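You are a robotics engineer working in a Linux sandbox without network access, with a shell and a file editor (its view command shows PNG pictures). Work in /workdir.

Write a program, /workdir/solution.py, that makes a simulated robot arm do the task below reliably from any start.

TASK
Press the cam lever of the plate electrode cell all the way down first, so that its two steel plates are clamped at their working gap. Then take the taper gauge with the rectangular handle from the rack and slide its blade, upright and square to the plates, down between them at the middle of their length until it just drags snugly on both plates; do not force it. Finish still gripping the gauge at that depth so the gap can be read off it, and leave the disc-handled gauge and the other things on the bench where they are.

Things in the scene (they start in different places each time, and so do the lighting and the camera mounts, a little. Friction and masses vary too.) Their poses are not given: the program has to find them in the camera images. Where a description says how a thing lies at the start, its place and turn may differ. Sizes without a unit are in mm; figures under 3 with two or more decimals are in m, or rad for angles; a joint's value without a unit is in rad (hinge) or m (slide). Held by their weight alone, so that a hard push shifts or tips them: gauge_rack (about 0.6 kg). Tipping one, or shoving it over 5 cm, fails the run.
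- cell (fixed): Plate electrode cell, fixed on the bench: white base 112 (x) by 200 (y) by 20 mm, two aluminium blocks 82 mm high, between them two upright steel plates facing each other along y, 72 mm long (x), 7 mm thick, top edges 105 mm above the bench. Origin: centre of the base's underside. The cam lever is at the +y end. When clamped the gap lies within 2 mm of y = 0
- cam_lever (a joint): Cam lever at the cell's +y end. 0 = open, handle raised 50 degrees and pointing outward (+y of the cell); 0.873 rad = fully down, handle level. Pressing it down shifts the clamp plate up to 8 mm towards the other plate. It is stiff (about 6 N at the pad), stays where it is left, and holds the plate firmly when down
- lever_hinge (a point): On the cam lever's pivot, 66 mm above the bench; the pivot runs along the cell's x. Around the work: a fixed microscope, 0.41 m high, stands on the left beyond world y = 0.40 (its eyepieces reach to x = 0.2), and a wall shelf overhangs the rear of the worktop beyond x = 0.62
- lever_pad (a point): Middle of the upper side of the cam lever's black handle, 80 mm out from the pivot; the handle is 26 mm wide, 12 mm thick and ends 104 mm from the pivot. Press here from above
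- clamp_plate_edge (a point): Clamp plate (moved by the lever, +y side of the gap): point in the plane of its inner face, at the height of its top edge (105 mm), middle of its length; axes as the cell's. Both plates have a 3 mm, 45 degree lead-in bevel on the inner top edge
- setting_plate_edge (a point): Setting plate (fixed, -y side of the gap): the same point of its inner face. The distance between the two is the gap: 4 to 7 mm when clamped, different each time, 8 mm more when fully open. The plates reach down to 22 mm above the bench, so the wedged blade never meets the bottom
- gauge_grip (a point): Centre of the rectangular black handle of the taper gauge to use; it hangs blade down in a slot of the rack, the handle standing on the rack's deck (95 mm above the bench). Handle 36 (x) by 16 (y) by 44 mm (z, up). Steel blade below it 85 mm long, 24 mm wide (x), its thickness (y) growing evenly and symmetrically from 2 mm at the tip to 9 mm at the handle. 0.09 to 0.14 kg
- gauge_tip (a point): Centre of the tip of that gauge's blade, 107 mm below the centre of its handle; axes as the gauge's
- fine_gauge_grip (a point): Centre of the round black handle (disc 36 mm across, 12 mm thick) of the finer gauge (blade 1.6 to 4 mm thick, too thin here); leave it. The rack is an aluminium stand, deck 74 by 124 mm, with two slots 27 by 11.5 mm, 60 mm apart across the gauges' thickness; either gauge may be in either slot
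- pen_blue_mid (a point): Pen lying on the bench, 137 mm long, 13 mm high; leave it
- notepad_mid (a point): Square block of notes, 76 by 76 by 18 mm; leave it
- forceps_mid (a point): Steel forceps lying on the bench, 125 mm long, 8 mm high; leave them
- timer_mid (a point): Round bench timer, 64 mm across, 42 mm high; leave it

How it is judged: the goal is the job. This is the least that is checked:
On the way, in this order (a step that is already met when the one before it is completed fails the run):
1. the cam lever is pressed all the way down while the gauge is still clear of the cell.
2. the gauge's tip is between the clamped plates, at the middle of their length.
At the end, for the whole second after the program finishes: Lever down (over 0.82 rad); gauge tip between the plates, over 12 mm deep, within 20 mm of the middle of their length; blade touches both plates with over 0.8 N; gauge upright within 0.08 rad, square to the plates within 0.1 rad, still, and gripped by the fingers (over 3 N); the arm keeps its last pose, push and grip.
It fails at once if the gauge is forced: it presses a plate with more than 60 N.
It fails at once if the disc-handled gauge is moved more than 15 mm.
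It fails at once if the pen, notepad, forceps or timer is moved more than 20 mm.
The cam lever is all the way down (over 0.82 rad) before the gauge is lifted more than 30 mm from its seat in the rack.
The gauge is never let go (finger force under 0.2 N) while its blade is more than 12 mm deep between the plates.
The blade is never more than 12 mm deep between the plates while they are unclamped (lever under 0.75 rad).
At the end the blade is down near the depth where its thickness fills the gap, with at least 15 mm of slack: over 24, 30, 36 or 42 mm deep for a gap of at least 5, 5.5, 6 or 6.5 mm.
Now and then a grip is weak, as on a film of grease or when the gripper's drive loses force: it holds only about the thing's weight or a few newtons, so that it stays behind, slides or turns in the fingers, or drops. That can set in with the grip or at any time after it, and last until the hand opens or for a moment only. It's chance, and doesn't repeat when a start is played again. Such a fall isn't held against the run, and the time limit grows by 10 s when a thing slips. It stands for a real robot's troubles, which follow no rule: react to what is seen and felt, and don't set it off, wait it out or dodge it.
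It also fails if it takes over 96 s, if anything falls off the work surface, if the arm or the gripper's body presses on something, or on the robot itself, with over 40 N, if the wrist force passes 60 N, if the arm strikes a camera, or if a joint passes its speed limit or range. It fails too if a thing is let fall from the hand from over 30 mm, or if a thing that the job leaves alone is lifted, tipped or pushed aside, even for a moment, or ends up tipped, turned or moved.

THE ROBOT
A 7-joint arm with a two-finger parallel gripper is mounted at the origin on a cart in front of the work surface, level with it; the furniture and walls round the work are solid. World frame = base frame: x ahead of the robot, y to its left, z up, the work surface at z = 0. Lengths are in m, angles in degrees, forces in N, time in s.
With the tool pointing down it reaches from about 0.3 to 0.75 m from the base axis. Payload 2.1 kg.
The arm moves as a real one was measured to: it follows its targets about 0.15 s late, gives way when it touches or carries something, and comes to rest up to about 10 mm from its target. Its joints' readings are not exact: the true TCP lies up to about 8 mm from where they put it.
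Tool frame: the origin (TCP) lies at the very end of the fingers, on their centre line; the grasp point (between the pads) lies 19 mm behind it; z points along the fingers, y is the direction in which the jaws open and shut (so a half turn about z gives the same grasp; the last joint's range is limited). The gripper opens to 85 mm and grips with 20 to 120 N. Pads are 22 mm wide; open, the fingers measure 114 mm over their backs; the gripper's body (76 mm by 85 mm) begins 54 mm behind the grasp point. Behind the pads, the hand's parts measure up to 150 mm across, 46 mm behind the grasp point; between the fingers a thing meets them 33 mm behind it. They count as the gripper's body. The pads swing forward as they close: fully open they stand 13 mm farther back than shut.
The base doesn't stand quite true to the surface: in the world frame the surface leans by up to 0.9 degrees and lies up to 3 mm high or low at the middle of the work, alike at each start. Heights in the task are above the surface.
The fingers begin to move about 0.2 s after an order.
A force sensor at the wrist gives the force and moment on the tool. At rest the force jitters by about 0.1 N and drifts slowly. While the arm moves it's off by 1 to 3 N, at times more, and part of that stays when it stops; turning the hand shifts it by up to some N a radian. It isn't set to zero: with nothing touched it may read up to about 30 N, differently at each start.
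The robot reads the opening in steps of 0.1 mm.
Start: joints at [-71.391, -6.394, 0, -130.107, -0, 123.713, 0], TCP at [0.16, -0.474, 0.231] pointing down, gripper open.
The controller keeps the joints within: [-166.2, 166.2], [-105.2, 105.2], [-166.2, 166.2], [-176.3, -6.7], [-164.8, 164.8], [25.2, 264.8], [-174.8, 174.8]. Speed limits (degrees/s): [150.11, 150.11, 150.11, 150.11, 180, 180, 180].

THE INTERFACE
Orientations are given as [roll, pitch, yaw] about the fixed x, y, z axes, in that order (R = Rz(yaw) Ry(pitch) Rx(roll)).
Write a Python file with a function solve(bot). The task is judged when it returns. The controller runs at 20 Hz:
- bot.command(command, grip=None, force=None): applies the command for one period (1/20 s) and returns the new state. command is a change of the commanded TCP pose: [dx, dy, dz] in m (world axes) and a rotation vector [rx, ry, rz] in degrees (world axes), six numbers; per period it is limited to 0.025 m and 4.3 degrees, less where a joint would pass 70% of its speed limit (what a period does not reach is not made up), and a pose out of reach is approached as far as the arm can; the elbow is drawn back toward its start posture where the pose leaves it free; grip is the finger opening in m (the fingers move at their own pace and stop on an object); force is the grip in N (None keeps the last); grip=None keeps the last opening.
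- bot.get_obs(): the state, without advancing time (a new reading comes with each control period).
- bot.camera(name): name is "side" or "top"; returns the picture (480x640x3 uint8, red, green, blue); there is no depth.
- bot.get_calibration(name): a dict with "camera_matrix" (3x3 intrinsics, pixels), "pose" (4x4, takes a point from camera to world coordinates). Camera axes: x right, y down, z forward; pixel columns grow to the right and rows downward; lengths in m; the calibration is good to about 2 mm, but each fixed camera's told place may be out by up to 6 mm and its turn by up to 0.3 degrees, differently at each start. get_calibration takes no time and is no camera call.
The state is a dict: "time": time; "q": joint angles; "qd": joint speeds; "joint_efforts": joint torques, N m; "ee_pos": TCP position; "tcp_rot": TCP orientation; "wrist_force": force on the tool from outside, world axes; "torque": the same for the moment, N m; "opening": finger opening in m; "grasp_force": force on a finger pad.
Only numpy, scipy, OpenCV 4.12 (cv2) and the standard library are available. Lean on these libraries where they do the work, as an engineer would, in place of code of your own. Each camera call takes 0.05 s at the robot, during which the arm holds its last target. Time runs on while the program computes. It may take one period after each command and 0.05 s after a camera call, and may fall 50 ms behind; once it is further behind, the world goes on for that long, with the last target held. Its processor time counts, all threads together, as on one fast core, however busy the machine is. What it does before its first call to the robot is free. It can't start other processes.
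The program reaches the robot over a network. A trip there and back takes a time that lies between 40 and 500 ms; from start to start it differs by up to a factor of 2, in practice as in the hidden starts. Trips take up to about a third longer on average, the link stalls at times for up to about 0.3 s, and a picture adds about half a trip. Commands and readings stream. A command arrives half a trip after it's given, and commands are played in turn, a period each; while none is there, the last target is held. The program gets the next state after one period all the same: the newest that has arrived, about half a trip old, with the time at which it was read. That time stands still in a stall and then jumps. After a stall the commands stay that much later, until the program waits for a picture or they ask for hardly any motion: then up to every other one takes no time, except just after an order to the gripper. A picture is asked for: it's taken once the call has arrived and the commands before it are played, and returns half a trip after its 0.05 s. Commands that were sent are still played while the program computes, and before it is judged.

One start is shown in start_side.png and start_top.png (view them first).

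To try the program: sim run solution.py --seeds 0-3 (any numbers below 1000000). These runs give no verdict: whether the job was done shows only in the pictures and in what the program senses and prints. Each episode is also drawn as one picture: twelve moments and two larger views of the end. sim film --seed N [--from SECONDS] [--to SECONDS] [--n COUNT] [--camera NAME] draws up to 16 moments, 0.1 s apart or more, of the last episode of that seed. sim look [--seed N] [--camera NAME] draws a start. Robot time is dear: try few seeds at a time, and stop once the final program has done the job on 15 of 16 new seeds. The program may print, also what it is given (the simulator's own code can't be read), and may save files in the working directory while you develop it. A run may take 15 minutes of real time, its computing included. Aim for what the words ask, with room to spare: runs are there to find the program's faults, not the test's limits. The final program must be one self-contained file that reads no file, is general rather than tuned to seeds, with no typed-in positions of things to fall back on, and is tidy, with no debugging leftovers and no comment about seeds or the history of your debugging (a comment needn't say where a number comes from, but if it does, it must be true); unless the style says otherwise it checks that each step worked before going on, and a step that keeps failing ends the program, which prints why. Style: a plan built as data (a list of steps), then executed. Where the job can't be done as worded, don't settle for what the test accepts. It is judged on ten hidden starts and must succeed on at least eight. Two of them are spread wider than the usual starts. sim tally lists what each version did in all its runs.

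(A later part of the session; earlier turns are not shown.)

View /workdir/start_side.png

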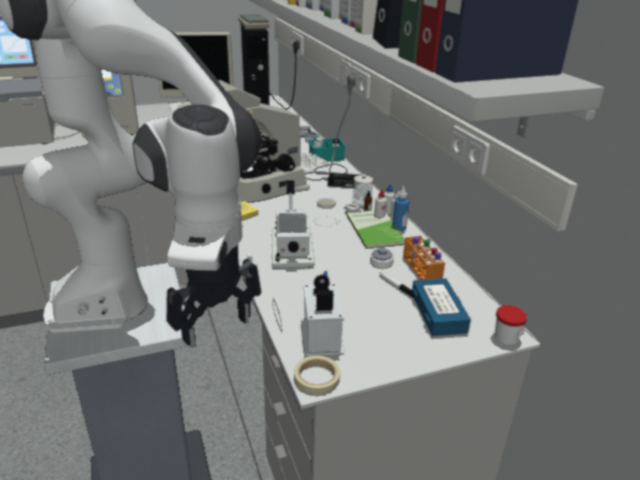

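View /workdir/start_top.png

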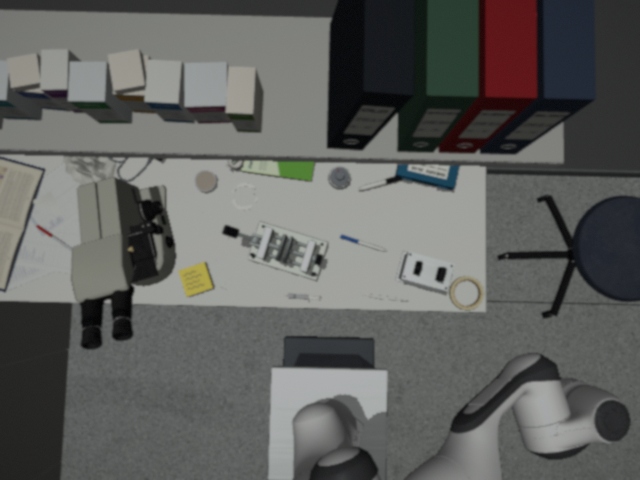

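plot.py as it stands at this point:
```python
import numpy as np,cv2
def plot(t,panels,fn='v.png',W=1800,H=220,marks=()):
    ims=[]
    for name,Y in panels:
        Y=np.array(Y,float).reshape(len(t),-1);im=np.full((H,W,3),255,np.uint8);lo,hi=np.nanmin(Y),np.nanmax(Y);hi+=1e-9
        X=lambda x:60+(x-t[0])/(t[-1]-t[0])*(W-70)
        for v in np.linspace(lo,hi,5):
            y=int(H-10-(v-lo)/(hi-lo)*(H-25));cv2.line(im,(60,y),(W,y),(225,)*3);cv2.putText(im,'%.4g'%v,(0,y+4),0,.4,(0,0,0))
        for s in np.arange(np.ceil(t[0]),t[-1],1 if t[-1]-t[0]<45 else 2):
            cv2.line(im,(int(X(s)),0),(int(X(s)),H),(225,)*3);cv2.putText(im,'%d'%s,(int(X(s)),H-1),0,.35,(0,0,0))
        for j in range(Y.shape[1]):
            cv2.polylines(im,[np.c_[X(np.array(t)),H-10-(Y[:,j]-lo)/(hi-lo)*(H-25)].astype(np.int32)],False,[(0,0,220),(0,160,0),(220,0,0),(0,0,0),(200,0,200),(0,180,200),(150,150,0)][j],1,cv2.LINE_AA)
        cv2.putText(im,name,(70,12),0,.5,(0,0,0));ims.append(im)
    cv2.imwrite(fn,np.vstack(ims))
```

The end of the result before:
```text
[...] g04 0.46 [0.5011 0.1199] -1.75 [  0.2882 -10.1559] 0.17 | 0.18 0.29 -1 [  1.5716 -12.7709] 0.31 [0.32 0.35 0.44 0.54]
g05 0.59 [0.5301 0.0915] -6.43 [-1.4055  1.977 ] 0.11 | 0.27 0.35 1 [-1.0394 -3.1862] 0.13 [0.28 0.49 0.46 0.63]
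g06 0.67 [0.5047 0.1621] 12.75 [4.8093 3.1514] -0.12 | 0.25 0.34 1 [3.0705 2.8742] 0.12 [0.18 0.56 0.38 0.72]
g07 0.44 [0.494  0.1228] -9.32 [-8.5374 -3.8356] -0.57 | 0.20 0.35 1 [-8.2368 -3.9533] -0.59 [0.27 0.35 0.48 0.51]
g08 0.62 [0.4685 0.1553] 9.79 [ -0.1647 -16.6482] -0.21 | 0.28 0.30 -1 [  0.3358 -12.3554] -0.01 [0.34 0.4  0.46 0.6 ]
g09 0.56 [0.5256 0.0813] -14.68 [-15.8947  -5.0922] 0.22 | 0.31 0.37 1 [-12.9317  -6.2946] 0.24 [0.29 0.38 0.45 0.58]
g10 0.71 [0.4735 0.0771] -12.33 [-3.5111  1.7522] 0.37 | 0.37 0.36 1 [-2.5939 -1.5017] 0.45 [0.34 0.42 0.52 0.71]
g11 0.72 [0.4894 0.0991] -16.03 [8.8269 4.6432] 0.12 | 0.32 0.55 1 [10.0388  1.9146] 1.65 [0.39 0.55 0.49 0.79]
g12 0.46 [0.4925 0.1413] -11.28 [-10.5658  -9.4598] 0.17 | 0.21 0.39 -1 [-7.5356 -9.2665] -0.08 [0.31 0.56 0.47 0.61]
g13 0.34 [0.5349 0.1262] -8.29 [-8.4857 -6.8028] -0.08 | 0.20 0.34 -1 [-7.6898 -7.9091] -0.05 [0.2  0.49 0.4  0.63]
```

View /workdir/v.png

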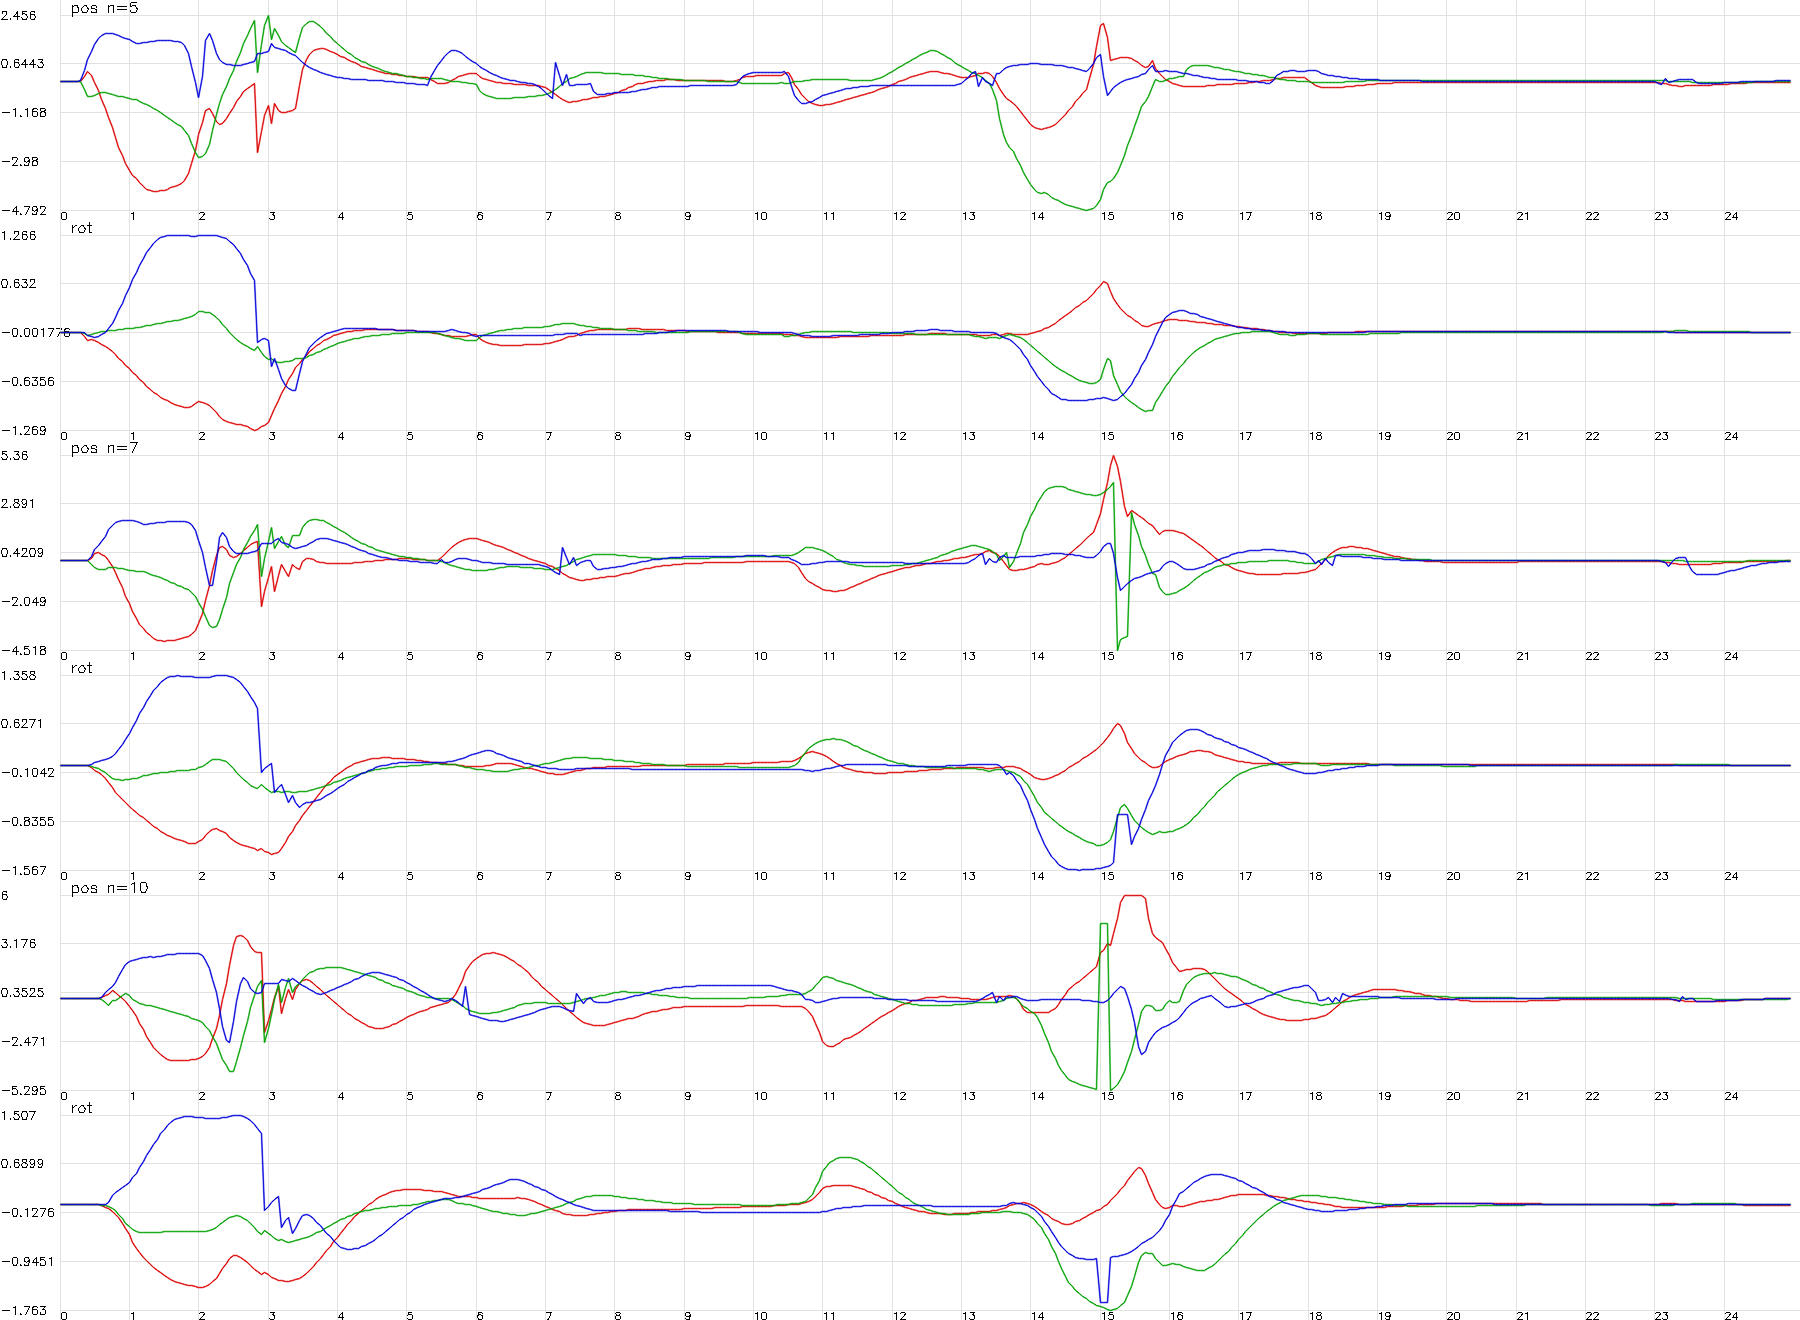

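```bash
cd /workdir; cat > p3.py <<'E'
# ---------------------------------------------------------------- steps

def hand_rotation(yaw):
    """Fingers down and leaning back, jaws along the y axis of a frame with this yaw."""
    return turn(Z, yaw) @ turn(Y, -LEAN) @ turn(X, np.pi)


class Job:
    """The steps of the job, and what they find out for one another."""
    TRAVEL_HEIGHT = 0.19

    def __init__(self, bot):
        self.arm = Arm(bot)

    def close_gently(self, axis, width, rate):
        """Shut the fingers on something `width` thick, letting it centre the hand along `axis`."""
        arm = self.arm
        for opening in np.arange(arm.opening, width - 4 * MM, -rate * DT):
            arm.tick(soft=[axis], slack=0.4, grip=opening, force=20)
            if arm.squeeze > 5:
                break
        for _ in range(60):
            arm.tick(soft=[axis], slack=0.3, grip=0.0)
            if arm.squeeze > 5 and max(abs(axis @ arm.force(n)) for n in (2, 8)) < 0.6:
                break

    def survey(self):
        top, side = self.arm.look("top"), self.arm.look("side")
        spots, shape = top.dark_spots(), cell_shape()
        self.cell_top = find_cell(top, spots, shape)
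        self.cell_side = side.refind(shape, self.cell_top)
        self.rack_top, self.rack_side, self.slot = find_rack(top, side, spots, self.cell_top)
        self.cell = self.cell_top
        offset, twist = self.cell_side.origin - self.cell.origin, self.cell_side.yaw - self.cell.yaw
        if abs(twist) < 0.025:      # the side view judges x as well as the top view does, y less well
            self.cell = Frame(self.cell.origin + offset * (0.45, 0.2, 0), self.cell.yaw + 0.4 * twist)

    def press_lever(self):
        arm, cell = self.arm, self.cell

        def pad(angle):
            return cell.world(HINGE + turn(X, LEVER_RISE - angle) @ [0, PAD_RADIUS, PAD_HALF_THICKNESS])

        start, end = pad(0) + Z * 22 * MM, pad(LEVER_RISE)
        arm.glide(arm.ref_pos + Z * max(0, self.TRAVEL_HEIGHT - arm.ref_pos[2]),
                  np.r_[start[:2], self.TRAVEL_HEIGHT], rot=hand_rotation(cell.yaw), grip=0.0, force=60)
        arm.glide(start, speed=0.08)
        arm.settle(3 * MM)
        arm.tare()
        arm.glide(*[pad(a) for a in np.linspace(0, LEVER_RISE, 8)], speed=0.035, press=[cell.y, Z],
                  until=lambda: arm.force()[2] > 18)
        stopped = arm.glide(arm.ref_pos - Z * 45 * MM, speed=0.015, press=[cell.y, Z],
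                            until=lambda: arm.force()[2] > 16)
        arm.wait(0.3, press=[cell.y, Z])
        height = arm.pos[2]
        arm.wait(0.3, press=[cell.y, Z])
        stopped = stopped and height - arm.pos[2] < 1.5 * MM and arm.force()[2] > 13
        rise = arm.pos[2] - FINGER_HALF_WIDTH * np.sin(LEAN) - end[2]
        print('lever',rise,stopped,arm.force(),cell.local(arm.pos))
        arm.glide(np.r_[arm.ref_pos[:2], end[2] + 65 * MM], speed=0.15, press=[cell.y, Z])
        require(stopped and abs(rise) < 14 * MM, "the lever did not come down to its stop")
        self.cell = cell.shifted(Z * rise)

    def feel_plates(self):
        """Take the clamped plates lightly between the fingers: that gives the gap and its middle."""
        arm, cell = self.arm, self.cell
        arm.glide(cell.world([0, 0, PLATE_TOP + 30 * MM]), speed=0.2, grip=60 * MM)
        arm.glide(cell.world([0, 0, PLATE_TOP - 14 * MM]), speed=0.08)
        arm.settle(2 * MM)
        arm.tare()
        self.close_gently(cell.y, 2 * PLATE_THICKNESS + 4 * MM, 35 * MM)
        self.gap = arm.opening - 2 * PLATE_THICKNESS
        self.cell = cell = cell.shifted(cell.y * cell.local(arm.pos)[1])
        print('gap',self.gap,arm.squeeze,arm.force(),(cell.origin-self.cell_top.origin)@cell.R)
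        arm.wait(0.5, grip=40 * MM)
        require(3 * MM < self.gap < 8 * MM, f"the gap is {self.gap / MM:.1f} mm, not a working gap", "press lever")

    def feel_plate_ends(self):
        arm, cell = self.arm, self.cell
        reach = PLATE_LENGTH / 2 + FINGER_HALF_WIDTH
        arm.glide(cell.world([-reach - 20 * MM, 0, PLATE_TOP - 14 * MM]), speed=0.12)
        arm.wait(0.2)
        arm.settle(2 * MM, grip=4 * MM)
        arm.tare()
        contact = arm.touch(cell.x, 42 * MM)
        print('ends',cell.local(contact)[0]+reach)
        arm.glide(arm.ref_pos - cell.x * 18 * MM, speed=0.1, press=[cell.x])
        require(contact is not None, "the plates' ends were not felt")
        self.cell = cell.shifted(cell.x * (cell.local(contact)[0] + reach))

    def grip_gauge(self):
        arm = self.arm
        rack = self.rack_top.shifted(self.cell.origin - self.cell_top.origin)
        grip = rack.world([0, self.slot * SLOT_OFFSET, DECK + GRIP_HEIGHT])
        over = grip + Z * (HANDLE_HEIGHT + 10 * MM)
        arm.glide(np.r_[arm.ref_pos[:2], self.TRAVEL_HEIGHT], speed=0.2)
        arm.glide(np.r_[over[:2], self.TRAVEL_HEIGHT], over, rot=hand_rotation(rack.yaw), grip=42 * MM)
        arm.settle()
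        arm.tare()
        blocked = arm.glide(grip, speed=0.04, until=lambda: arm.force()[2] > 4)
        arm.settle()
        arm.tare()
        self.close_gently(rack.y, HANDLE_THICKNESS, 14 * MM)
        arm.wait(0.6, soft=[rack.x, rack.y], force=GRIP_FORCE)
        print('grip',blocked,arm.opening,arm.squeeze,arm.force(),rack.local(arm.pos)-rack.local(grip))
        self.rack = rack

    def lift_gauge(self):
        arm, rack = self.arm, self.rack
        soft = [rack.x, rack.y]
        arm.glide(arm.ref_pos + Z * 20 * MM, speed=0.018, soft=soft)
        print('lift',arm.force(8))
        arm.glide(arm.ref_pos + Z * 70 * MM, speed=0.04, soft=soft, slack=1.0)
        arm.glide(arm.ref_pos + Z * 55 * MM, speed=0.12)
        arm.wait(0.4)
        arm.look('side')

    def carry_gauge(self):
        arm, cell = self.arm, self.cell
        self.entry = cell.world([0, 0, PLATE_TOP + BLADE_LENGTH + GRIP_HEIGHT])
        arm.glide(np.r_[self.entry[:2], arm.ref_pos[2]], self.entry + Z * 20 * MM, rot=hand_rotation(cell.yaw), speed=0.2)
        arm.settle(1 * MM)
        arm.look('side')

    def insert_blade(self):
        arm, cell = self.arm, self.cell
        snug = BEVEL + BLADE_LENGTH * (self.gap - BLADE_TIP) / (BLADE_ROOT - BLADE_TIP)
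        arm.wait(0.3)
        arm.tare()
        how = dict(press=[Z], soft=[cell.y], slack=0.4)
        felt = arm.glide(self.entry - Z * (snug + 15 * MM), speed=0.01, until=lambda: arm.force()[2] > 2.5, **how)
        arm.wait(2, **how)
        print('insert',felt,snug,self.entry[2]-arm.pos[2],arm.force(8),cell.local(arm.pos))
        arm.look('side')


Step = namedtuple("Step", "name action tries")

PLAN = [
    Step("survey", Job.survey, 3),
    Step("press lever", Job.press_lever, 2),
    Step("feel plates", Job.feel_plates, 2),
    Step("feel plate ends", Job.feel_plate_ends, 2),
    Step("grip gauge", Job.grip_gauge, 3),
    Step("lift gauge", Job.lift_gauge, 3),
    Step("carry gauge", Job.carry_gauge, 3),
    Step("insert blade", Job.insert_blade, 3),
]


def solve(bot):
    job = Job(bot)
    names = [step.name for step in PLAN]
    failures = dict.fromkeys(names, 0)
    index = 0
    while index < len(PLAN):
        step = PLAN[index]
        try:
            step.action(job)
            print(step.name, job.arm.state['time'])
            index += 1
        except StepFailed as failure:
            failures[step.name] += 1
            print(f"{job.arm.state['time']:.1f} s, {step.name}: {failure}")
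            if failures[step.name] >= step.tries:
                print(f"Giving up: '{step.name}' failed {step.tries} times.")
                return
            index = names.index(failure.resume or step.name)
E
cat > wrap.py <<'E'

_solve=solve
class _Rec:
    def __init__(s,b): s.b=b;s.L=[];s.I=[];s.job=None
    def get_obs(s): return s.b.get_obs()
    def get_calibration(s,n): return s.b.get_calibration(n)
    def camera(s,n):
        im=s.b.camera(n);s.I.append(dict(name=n,img=im,cal=s.b.get_calibration(n),obs=s.b.get_obs()));return im
    def command(s,c,grip=None,force=None):
        o=s.b.command(c,grip=grip,force=force);a=s.job.arm;s.L.append(dict(o,ref=a.ref_pos.copy(),err=a.error.copy(),zero=a.zero.copy(),c=c));return o
def solve(bot):
    import pickle
    np.set_printoptions(precision=4,suppress=True)
    r=_Rec(bot);i0=Job.__init__
    def init(s,b): r.job=s;i0(s,b)
    Job.__init__=init
    k='%08d'%int(abs(bot.get_obs()['wrist_force'][0])*1e6);print('LOG',k)
    try:_solve(r)
    finally:
        Job.__init__=i0
        J={a:((v.origin,v.yaw) if isinstance(v,Frame) else v) for a,v in r.job.__dict__.items() if isinstance(v,(Frame,float,int,np.ndarray))}
        pickle.dump((r.L,r.I,J),open('/workdir/logs/t%s.pkl'%k,'wb'))
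E
mkdir -p logs; cat > go.sh <<'E'
cat p1.py p2.py p3.py > solution.py; cat solution.py $2 wrap.py > dev.py
sim run dev.py --seeds $1 > run.log; grep -v -e LOG -e printed: run.log; cat run.log >> all.log
python3 - <<'P'
import re,os
for m in re.finditer(r'seed (\d+):.*?LOG (\d{8})',open('run.log').read(),re.S):
    if os.path.exists('logs/t%s.pkl'%m[2]): os.rename('logs/t%s.pkl'%m[2],'logs/s%s.pkl'%m[1])
P
E
cat > show.py <<'E'
import sys,pickle,numpy as np
from plot import plot
from scipy.spatial.transform import Rotation as Rot
L,I,J=pickle.load(open('logs/s%s.pkl'%sys.argv[1],'rb'))
a,b=(map(float,sys.argv[2:4]) if len(sys.argv)>2 else (0,999))
L=[l for l in L if a<=l['time']<=b];g=lambda k:np.array([l[k] for l in L])
R=Rot.from_euler('z',J['cell'][1]).as_matrix()
plot(g('time'),[('z',np.c_[g('ee_pos')[:,2],g('ref')[:,2]]*1e3),('xy',np.clip((g('ee_pos')-g('ee_pos')[-1])@R*1e3,-15,15)[:,:2]),('err',np.clip(g('err')[:,:3]@R*1e3,-8,8)),('rot err',np.clip(np.degrees(g('err')[:,3:]@R),-2,2)),('F',np.clip((g('wrist_force')-g('zero'))@R,-8,float(sys.argv[4]) if len(sys.argv)>4 else 8)),('T',(g('torque')-g('torque')[0])@R),('open',np.c_[g('opening')*1e3,g('grasp_force')])],H=200)
E
bash go.sh 0; python3 show.py 0
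```

View /workdir/v.png

```text
seed 0: ran (60.93 s, 0.34 s of it while the program computed)
  peaks (forces smoothed over 0.04 s; joint_speed as a share of its limit): {'wrist_N': 29.4, 'joint_speed': 0.28}
    survey 0.0
    lever -0.001255007644830275 True [-7.9374 -5.6723 27.3707] [0.0004 0.1671 0.0723]
    press lever 13.0167
    gap 0.005950000000000002 10.1275035738945 [ 0.4386  0.7225 -0.8117] [-0.0044  0.0019 -0.0013]
    feel plates 18.7
    ends 0.006086256104366208
    feel plate ends 25.0167
    grip False 0.015029 78.17138314247131 [0.1383 0.0405 0.0166] [-0.0007 -0.0031  0.0006]
    grip gauge 37.375
    lift [ 0.0212 -0.9569 -1.7116]
    lift gauge 42.7667
    carry gauge 47.4583
    insert True 0.05096428571428574 0.05834935812691533 [-0.1225 -0.1944  4.1593] [ 0.0008 -0.0007  0.1447]
    insert blade 58.8917
seed 0 drawn, picture: /workdir/pics/film_16_0.png
1 run
```

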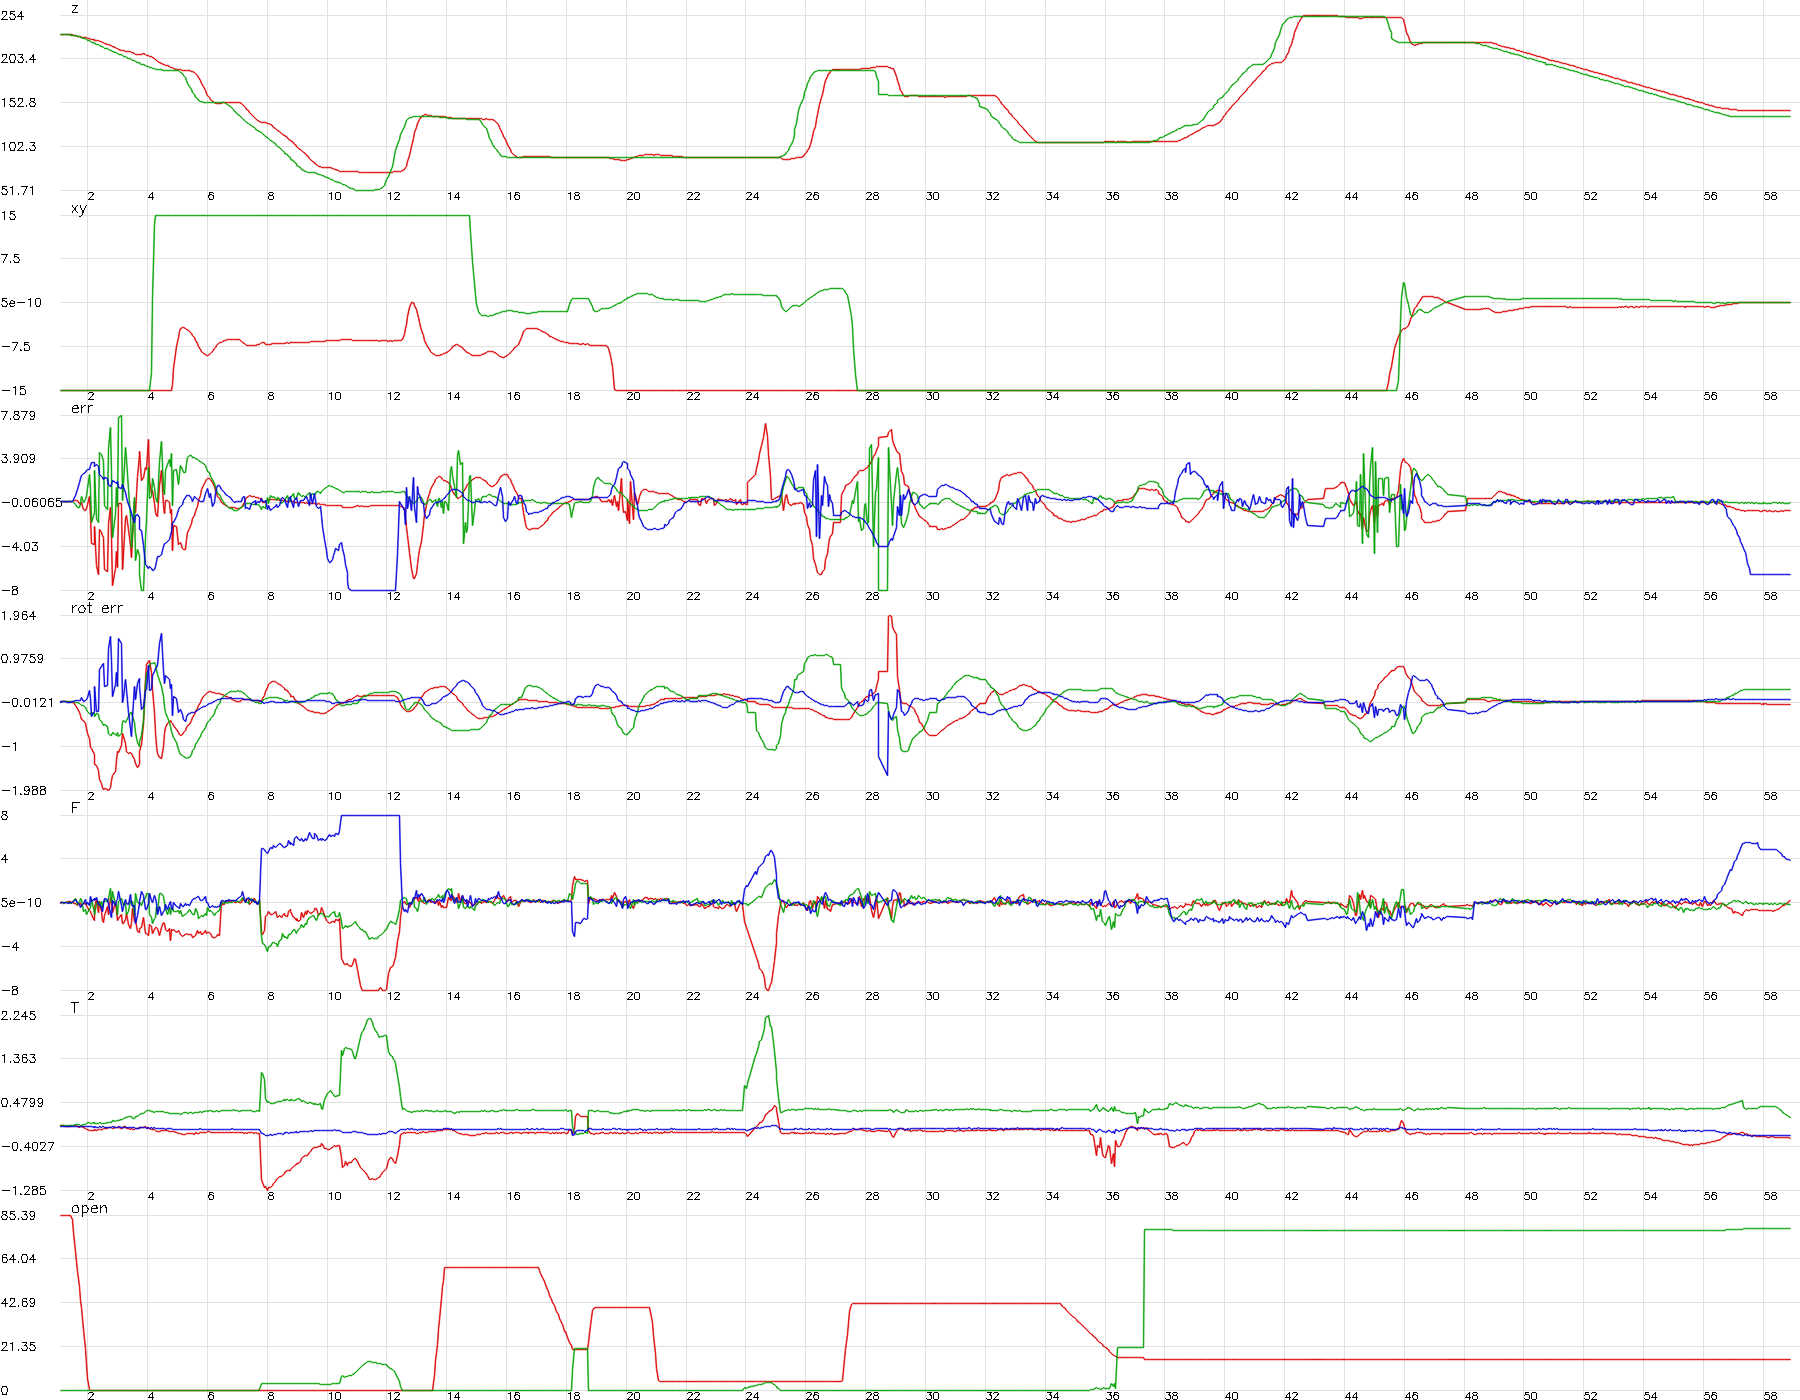

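View /workdir/pics/film_16_0.png

```bash
cd /workdir; cat > pics.py <<'E'
import sys,pickle,numpy as np,cv2
rows=[]
for s in sys.argv[1:]:
    L,I,J=pickle.load(open('logs/s%s.pkl'%s,'rb'))
    r=[cv2.resize(i['img'][140:340,240:390],None,fx=3,fy=3,interpolation=cv2.INTER_CUBIC) for i in I if i['name']=='side'][:4]
    rows.append(np.hstack(r+[r[0]*0]*(4-len(r))))
cv2.imwrite('v2.png',np.vstack(rows)[...,::-1])
E
python3 pics.py 0; python3 - <<'E'
import pickle,numpy as np
np.set_printoptions(precision=2,suppress=True)
L,I,J=pickle.load(open('logs/s0.pkl','rb'))
for l in L:
    if 17.9<l['time']<18.8 or 35.3<l['time']<37.5: print('%.2f %.2f %.1f'%(l['time'],l['opening']*1e3,l['grasp_force']),l['wrist_force']-l['zero'],l['ee_pos']*1e3)
E
```

View /workdir/v2.png

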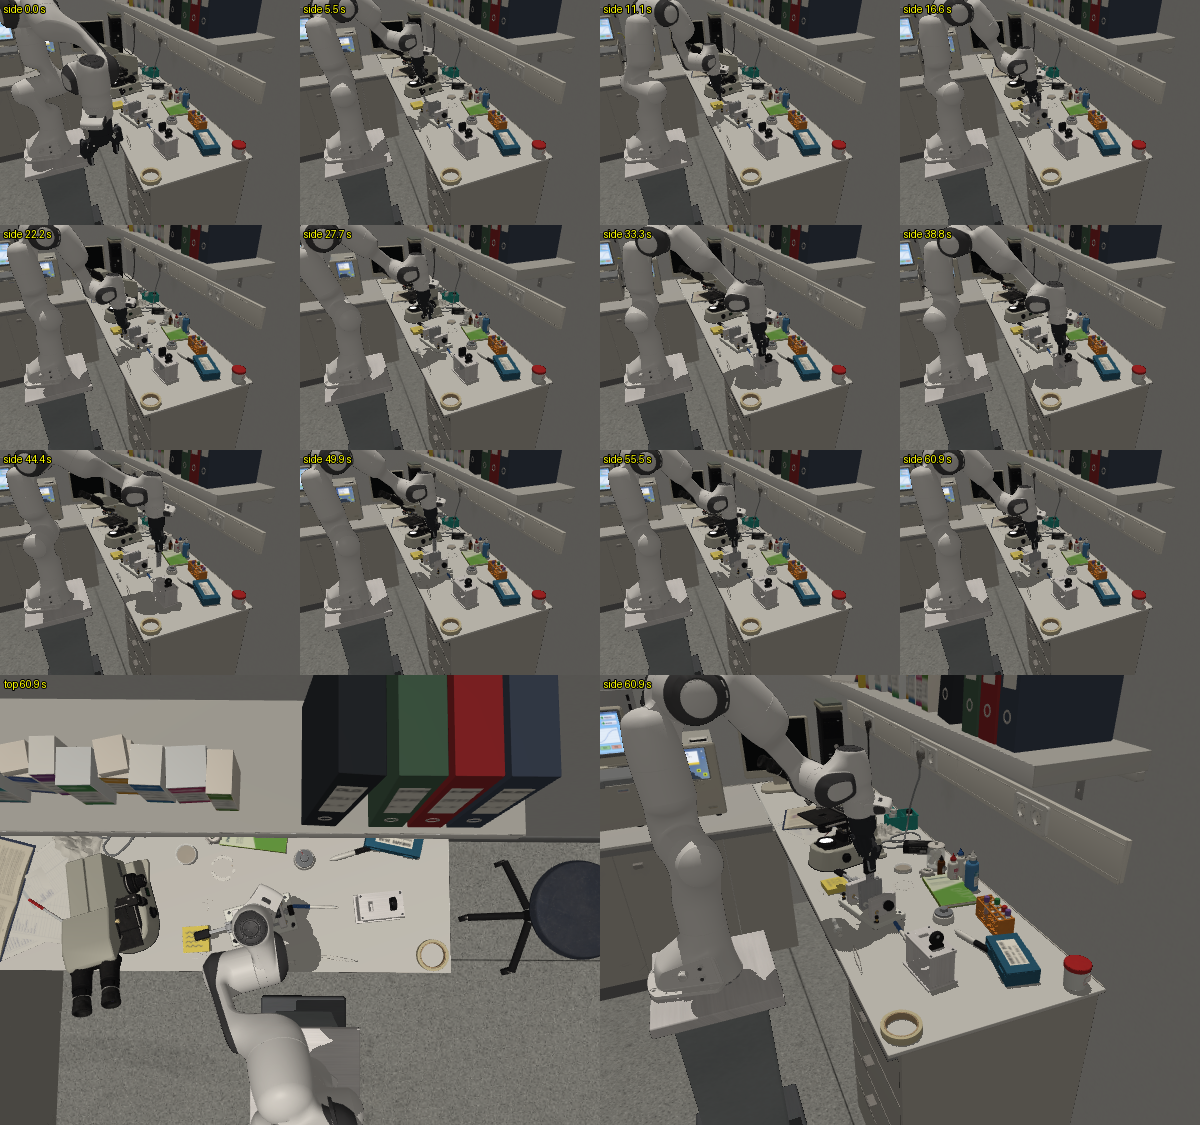

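```text
17.95 28.73 0.0 [0.05 0.32 0.16] [465.55 130.35  89.3 ]
17.97 28.60 0.0 [0.03 0.18 0.15] [465.52 130.33  89.28]
18.04 25.40 0.0 [0.11 0.16 0.13] [465.44 130.33  89.23]
18.12 23.28 0.0 [-0.12  0.79  0.11] [465.01 131.5   89.38]
18.17 21.55 0.0 [0.06 0.7  0.07] [464.72 132.31  89.39]
18.22 19.95 10.1 [ 1.38  0.68 -2.62] [464.67 132.42  89.49]
18.27 19.68 20.2 [ 1.97  1.66 -3.15] [464.66 132.38  89.5 ]
18.32 19.68 20.2 [ 1.6   2.22 -1.82] [464.68 132.37  89.54]
18.38 19.68 20.1 [ 1.53  2.48 -1.85] [464.69 132.35  89.53]
18.38 19.68 20.1 [ 1.53  2.48 -1.85] [464.69 132.35  89.53]
18.38 19.68 20.1 [ 1.53  2.48 -1.85] [464.69 132.35  89.53]
18.47 19.68 20.2 [ 1.56  2.27 -1.89] [464.66 132.35  89.51]
18.57 19.68 20.2 [ 1.44  2.26 -1.49] [464.67 132.36  89.51]
18.62 19.68 20.2 [ 1.4   2.2  -1.43] [464.66 132.36  89.49]
18.66 19.68 20.2 [ 1.49  2.21 -1.58] [464.65 132.36  89.49]
18.70 19.68 20.2 [ 1.49  2.18 -1.44] [464.69 132.39  89.54]
18.75 23.14 0.0 [-0.16  0.26  0.43] [464.56 132.3   89.43]
35.32 30.32 0.0 [-0.1  -0.17  0.03] [ 506.52 -178.65  106.34]
35.38 29.53 0.0 [-0.02 -0.13 -0.02] [ 506.43 -178.6   106.27]
35.42 28.99 0.0 [-0.13 -0.21 -0.02] [ 506.4  -178.56  106.3 ]
35.47 28.20 0.0 [-0.24 -0.34  0.06] [ 506.32 -178.48  106.29]
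35.52 27.53 0.1 [ 0.09 -0.41  0.3 ] [ 506.28 -178.4   106.3 ]
35.56 27.00 0.1 [ 0.07 -0.62  0.3 ] [ 506.27 -178.36  106.34]
35.57 26.87 0.2 [ 0.05 -0.55 -0.23] [ 506.26 -178.4   106.37]
35.62 26.20 0.2 [-0.03 -0.57 -0.09] [ 506.2  -178.38  106.41]
35.71 25.00 1.1 [-0.08 -1.72  0.11] [ 506.12 -178.39  106.49]
35.76 24.21 0.6 [ 0.39 -1.08 -0.38] [ 506.04 -178.69  106.65]
35.83 23.28 0.7 [ 0.33 -1.2   0.28] [ 505.97 -179.07  106.83]
35.85 23.14 0.2 [-0.01 -0.69 -0.26] [ 505.93 -179.19  106.9 ]
35.91 22.21 0.9 [ 0.12 -1.82  0.07] [ 505.87 -179.43  107.05]
35.96 21.41 1.0 [ 0.14 -1.86  0.24] [ 505.84 -179.6   107.17]
35.97 21.28 0.9 [ 0.25 -1.97  1.04] [ 505.84 -179.65  107.19]
36.02 20.62 0.9 [ 0.25 -2.08  1.13] [ 505.79 -179.82  107.34]
36.10 19.68 0.5 [ 0.32 -1.35  0.16] [ 505.75 -180.05  107.55]
36.15 19.02 0.5 [ 0.18 -1.32  0.05] [ 505.71 -180.12  107.63]
36.21 17.96 3.0 [ 0.36 -2.42 -0.38] [ 505.61 -180.2   107.66]
36.27 17.02 1.5 [ 0.51 -1.62 -0.34] [ 505.28 -180.12  107.37]
36.31 16.62 3.1 [ 0.17 -2.32  0.17] [ 505.14 -179.99  107.24]
36.35 16.23 0.6 [-0.2  -1.07  0.3 ] [ 504.97 -179.94  107.11]
36.42 15.69 20.8 [ 0.21 -1.18 -0.19] [ 504.96 -179.95  107.22]
36.48 15.69 20.8 [ 0.39 -1.11 -0.52] [ 504.95 -179.95  107.22]
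36.51 15.69 20.8 [ 0.37 -1.09 -0.28] [ 504.96 -179.96  107.24]
36.56 15.69 20.8 [ 0.41 -0.87 -0.4 ] [ 504.95 -179.99  107.24]
36.62 15.69 20.8 [ 0.16 -0.51 -0.25] [ 504.91 -179.97  107.19]
36.65 15.69 20.9 [ 0.17 -0.41 -0.22] [ 504.91 -179.98  107.2 ]
36.70 15.69 20.9 [ 0.1 -0.1  0.1] [ 504.9 -180.   107.2]
36.77 15.69 20.9 [0.02 0.25 0.22] [ 504.86 -180.08  107.18]
36.83 15.69 20.9 [0.07 0.28 0.31] [ 504.89 -180.12  107.24]
36.87 15.69 20.9 [-0.12  0.18  0.19] [ 504.78 -180.24  107.18]
36.92 15.69 20.9 [0.2  0.38 0.1 ] [ 504.72 -180.48  107.2 ]
36.97 15.69 20.9 [0.06 0.31 0.01] [ 504.63 -180.84  107.22]
37.02 15.69 20.9 [ 0.3   0.16 -0.04] [ 504.51 -181.2   107.24]
37.08 15.69 20.8 [ 0.88 -0.   -1.  ] [ 504.35 -181.63  107.24]
37.12 15.69 20.8 [ 0.27  0.19 -0.24] [ 504.34 -181.75  107.18]
37.17 15.69 20.8 [ 0.42  0.17 -0.57] [ 504.39 -181.76  107.23]
37.22 15.69 20.8 [ 0.29  0.16 -0.19] [ 504.41 -181.85  107.24]
37.26 15.69 20.8 [ 0.36  0.21 -0.31] [ 504.41 -181.82  107.22]
37.30 15.69 20.8 [ 0.27  0.13 -0.29] [ 504.39 -181.84  107.22]
37.33 15.03 78.1 [ 0.02 -0.05 -0.22] [ 504.53 -181.92  107.34]
37.38 15.03 78.2 [0.12 0.04 0.56] [ 504.58 -182.04  107.33]
37.46 15.03 78.2 [ 0.07 -0.14  0.16] [ 504.59 -182.03  107.36]
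```

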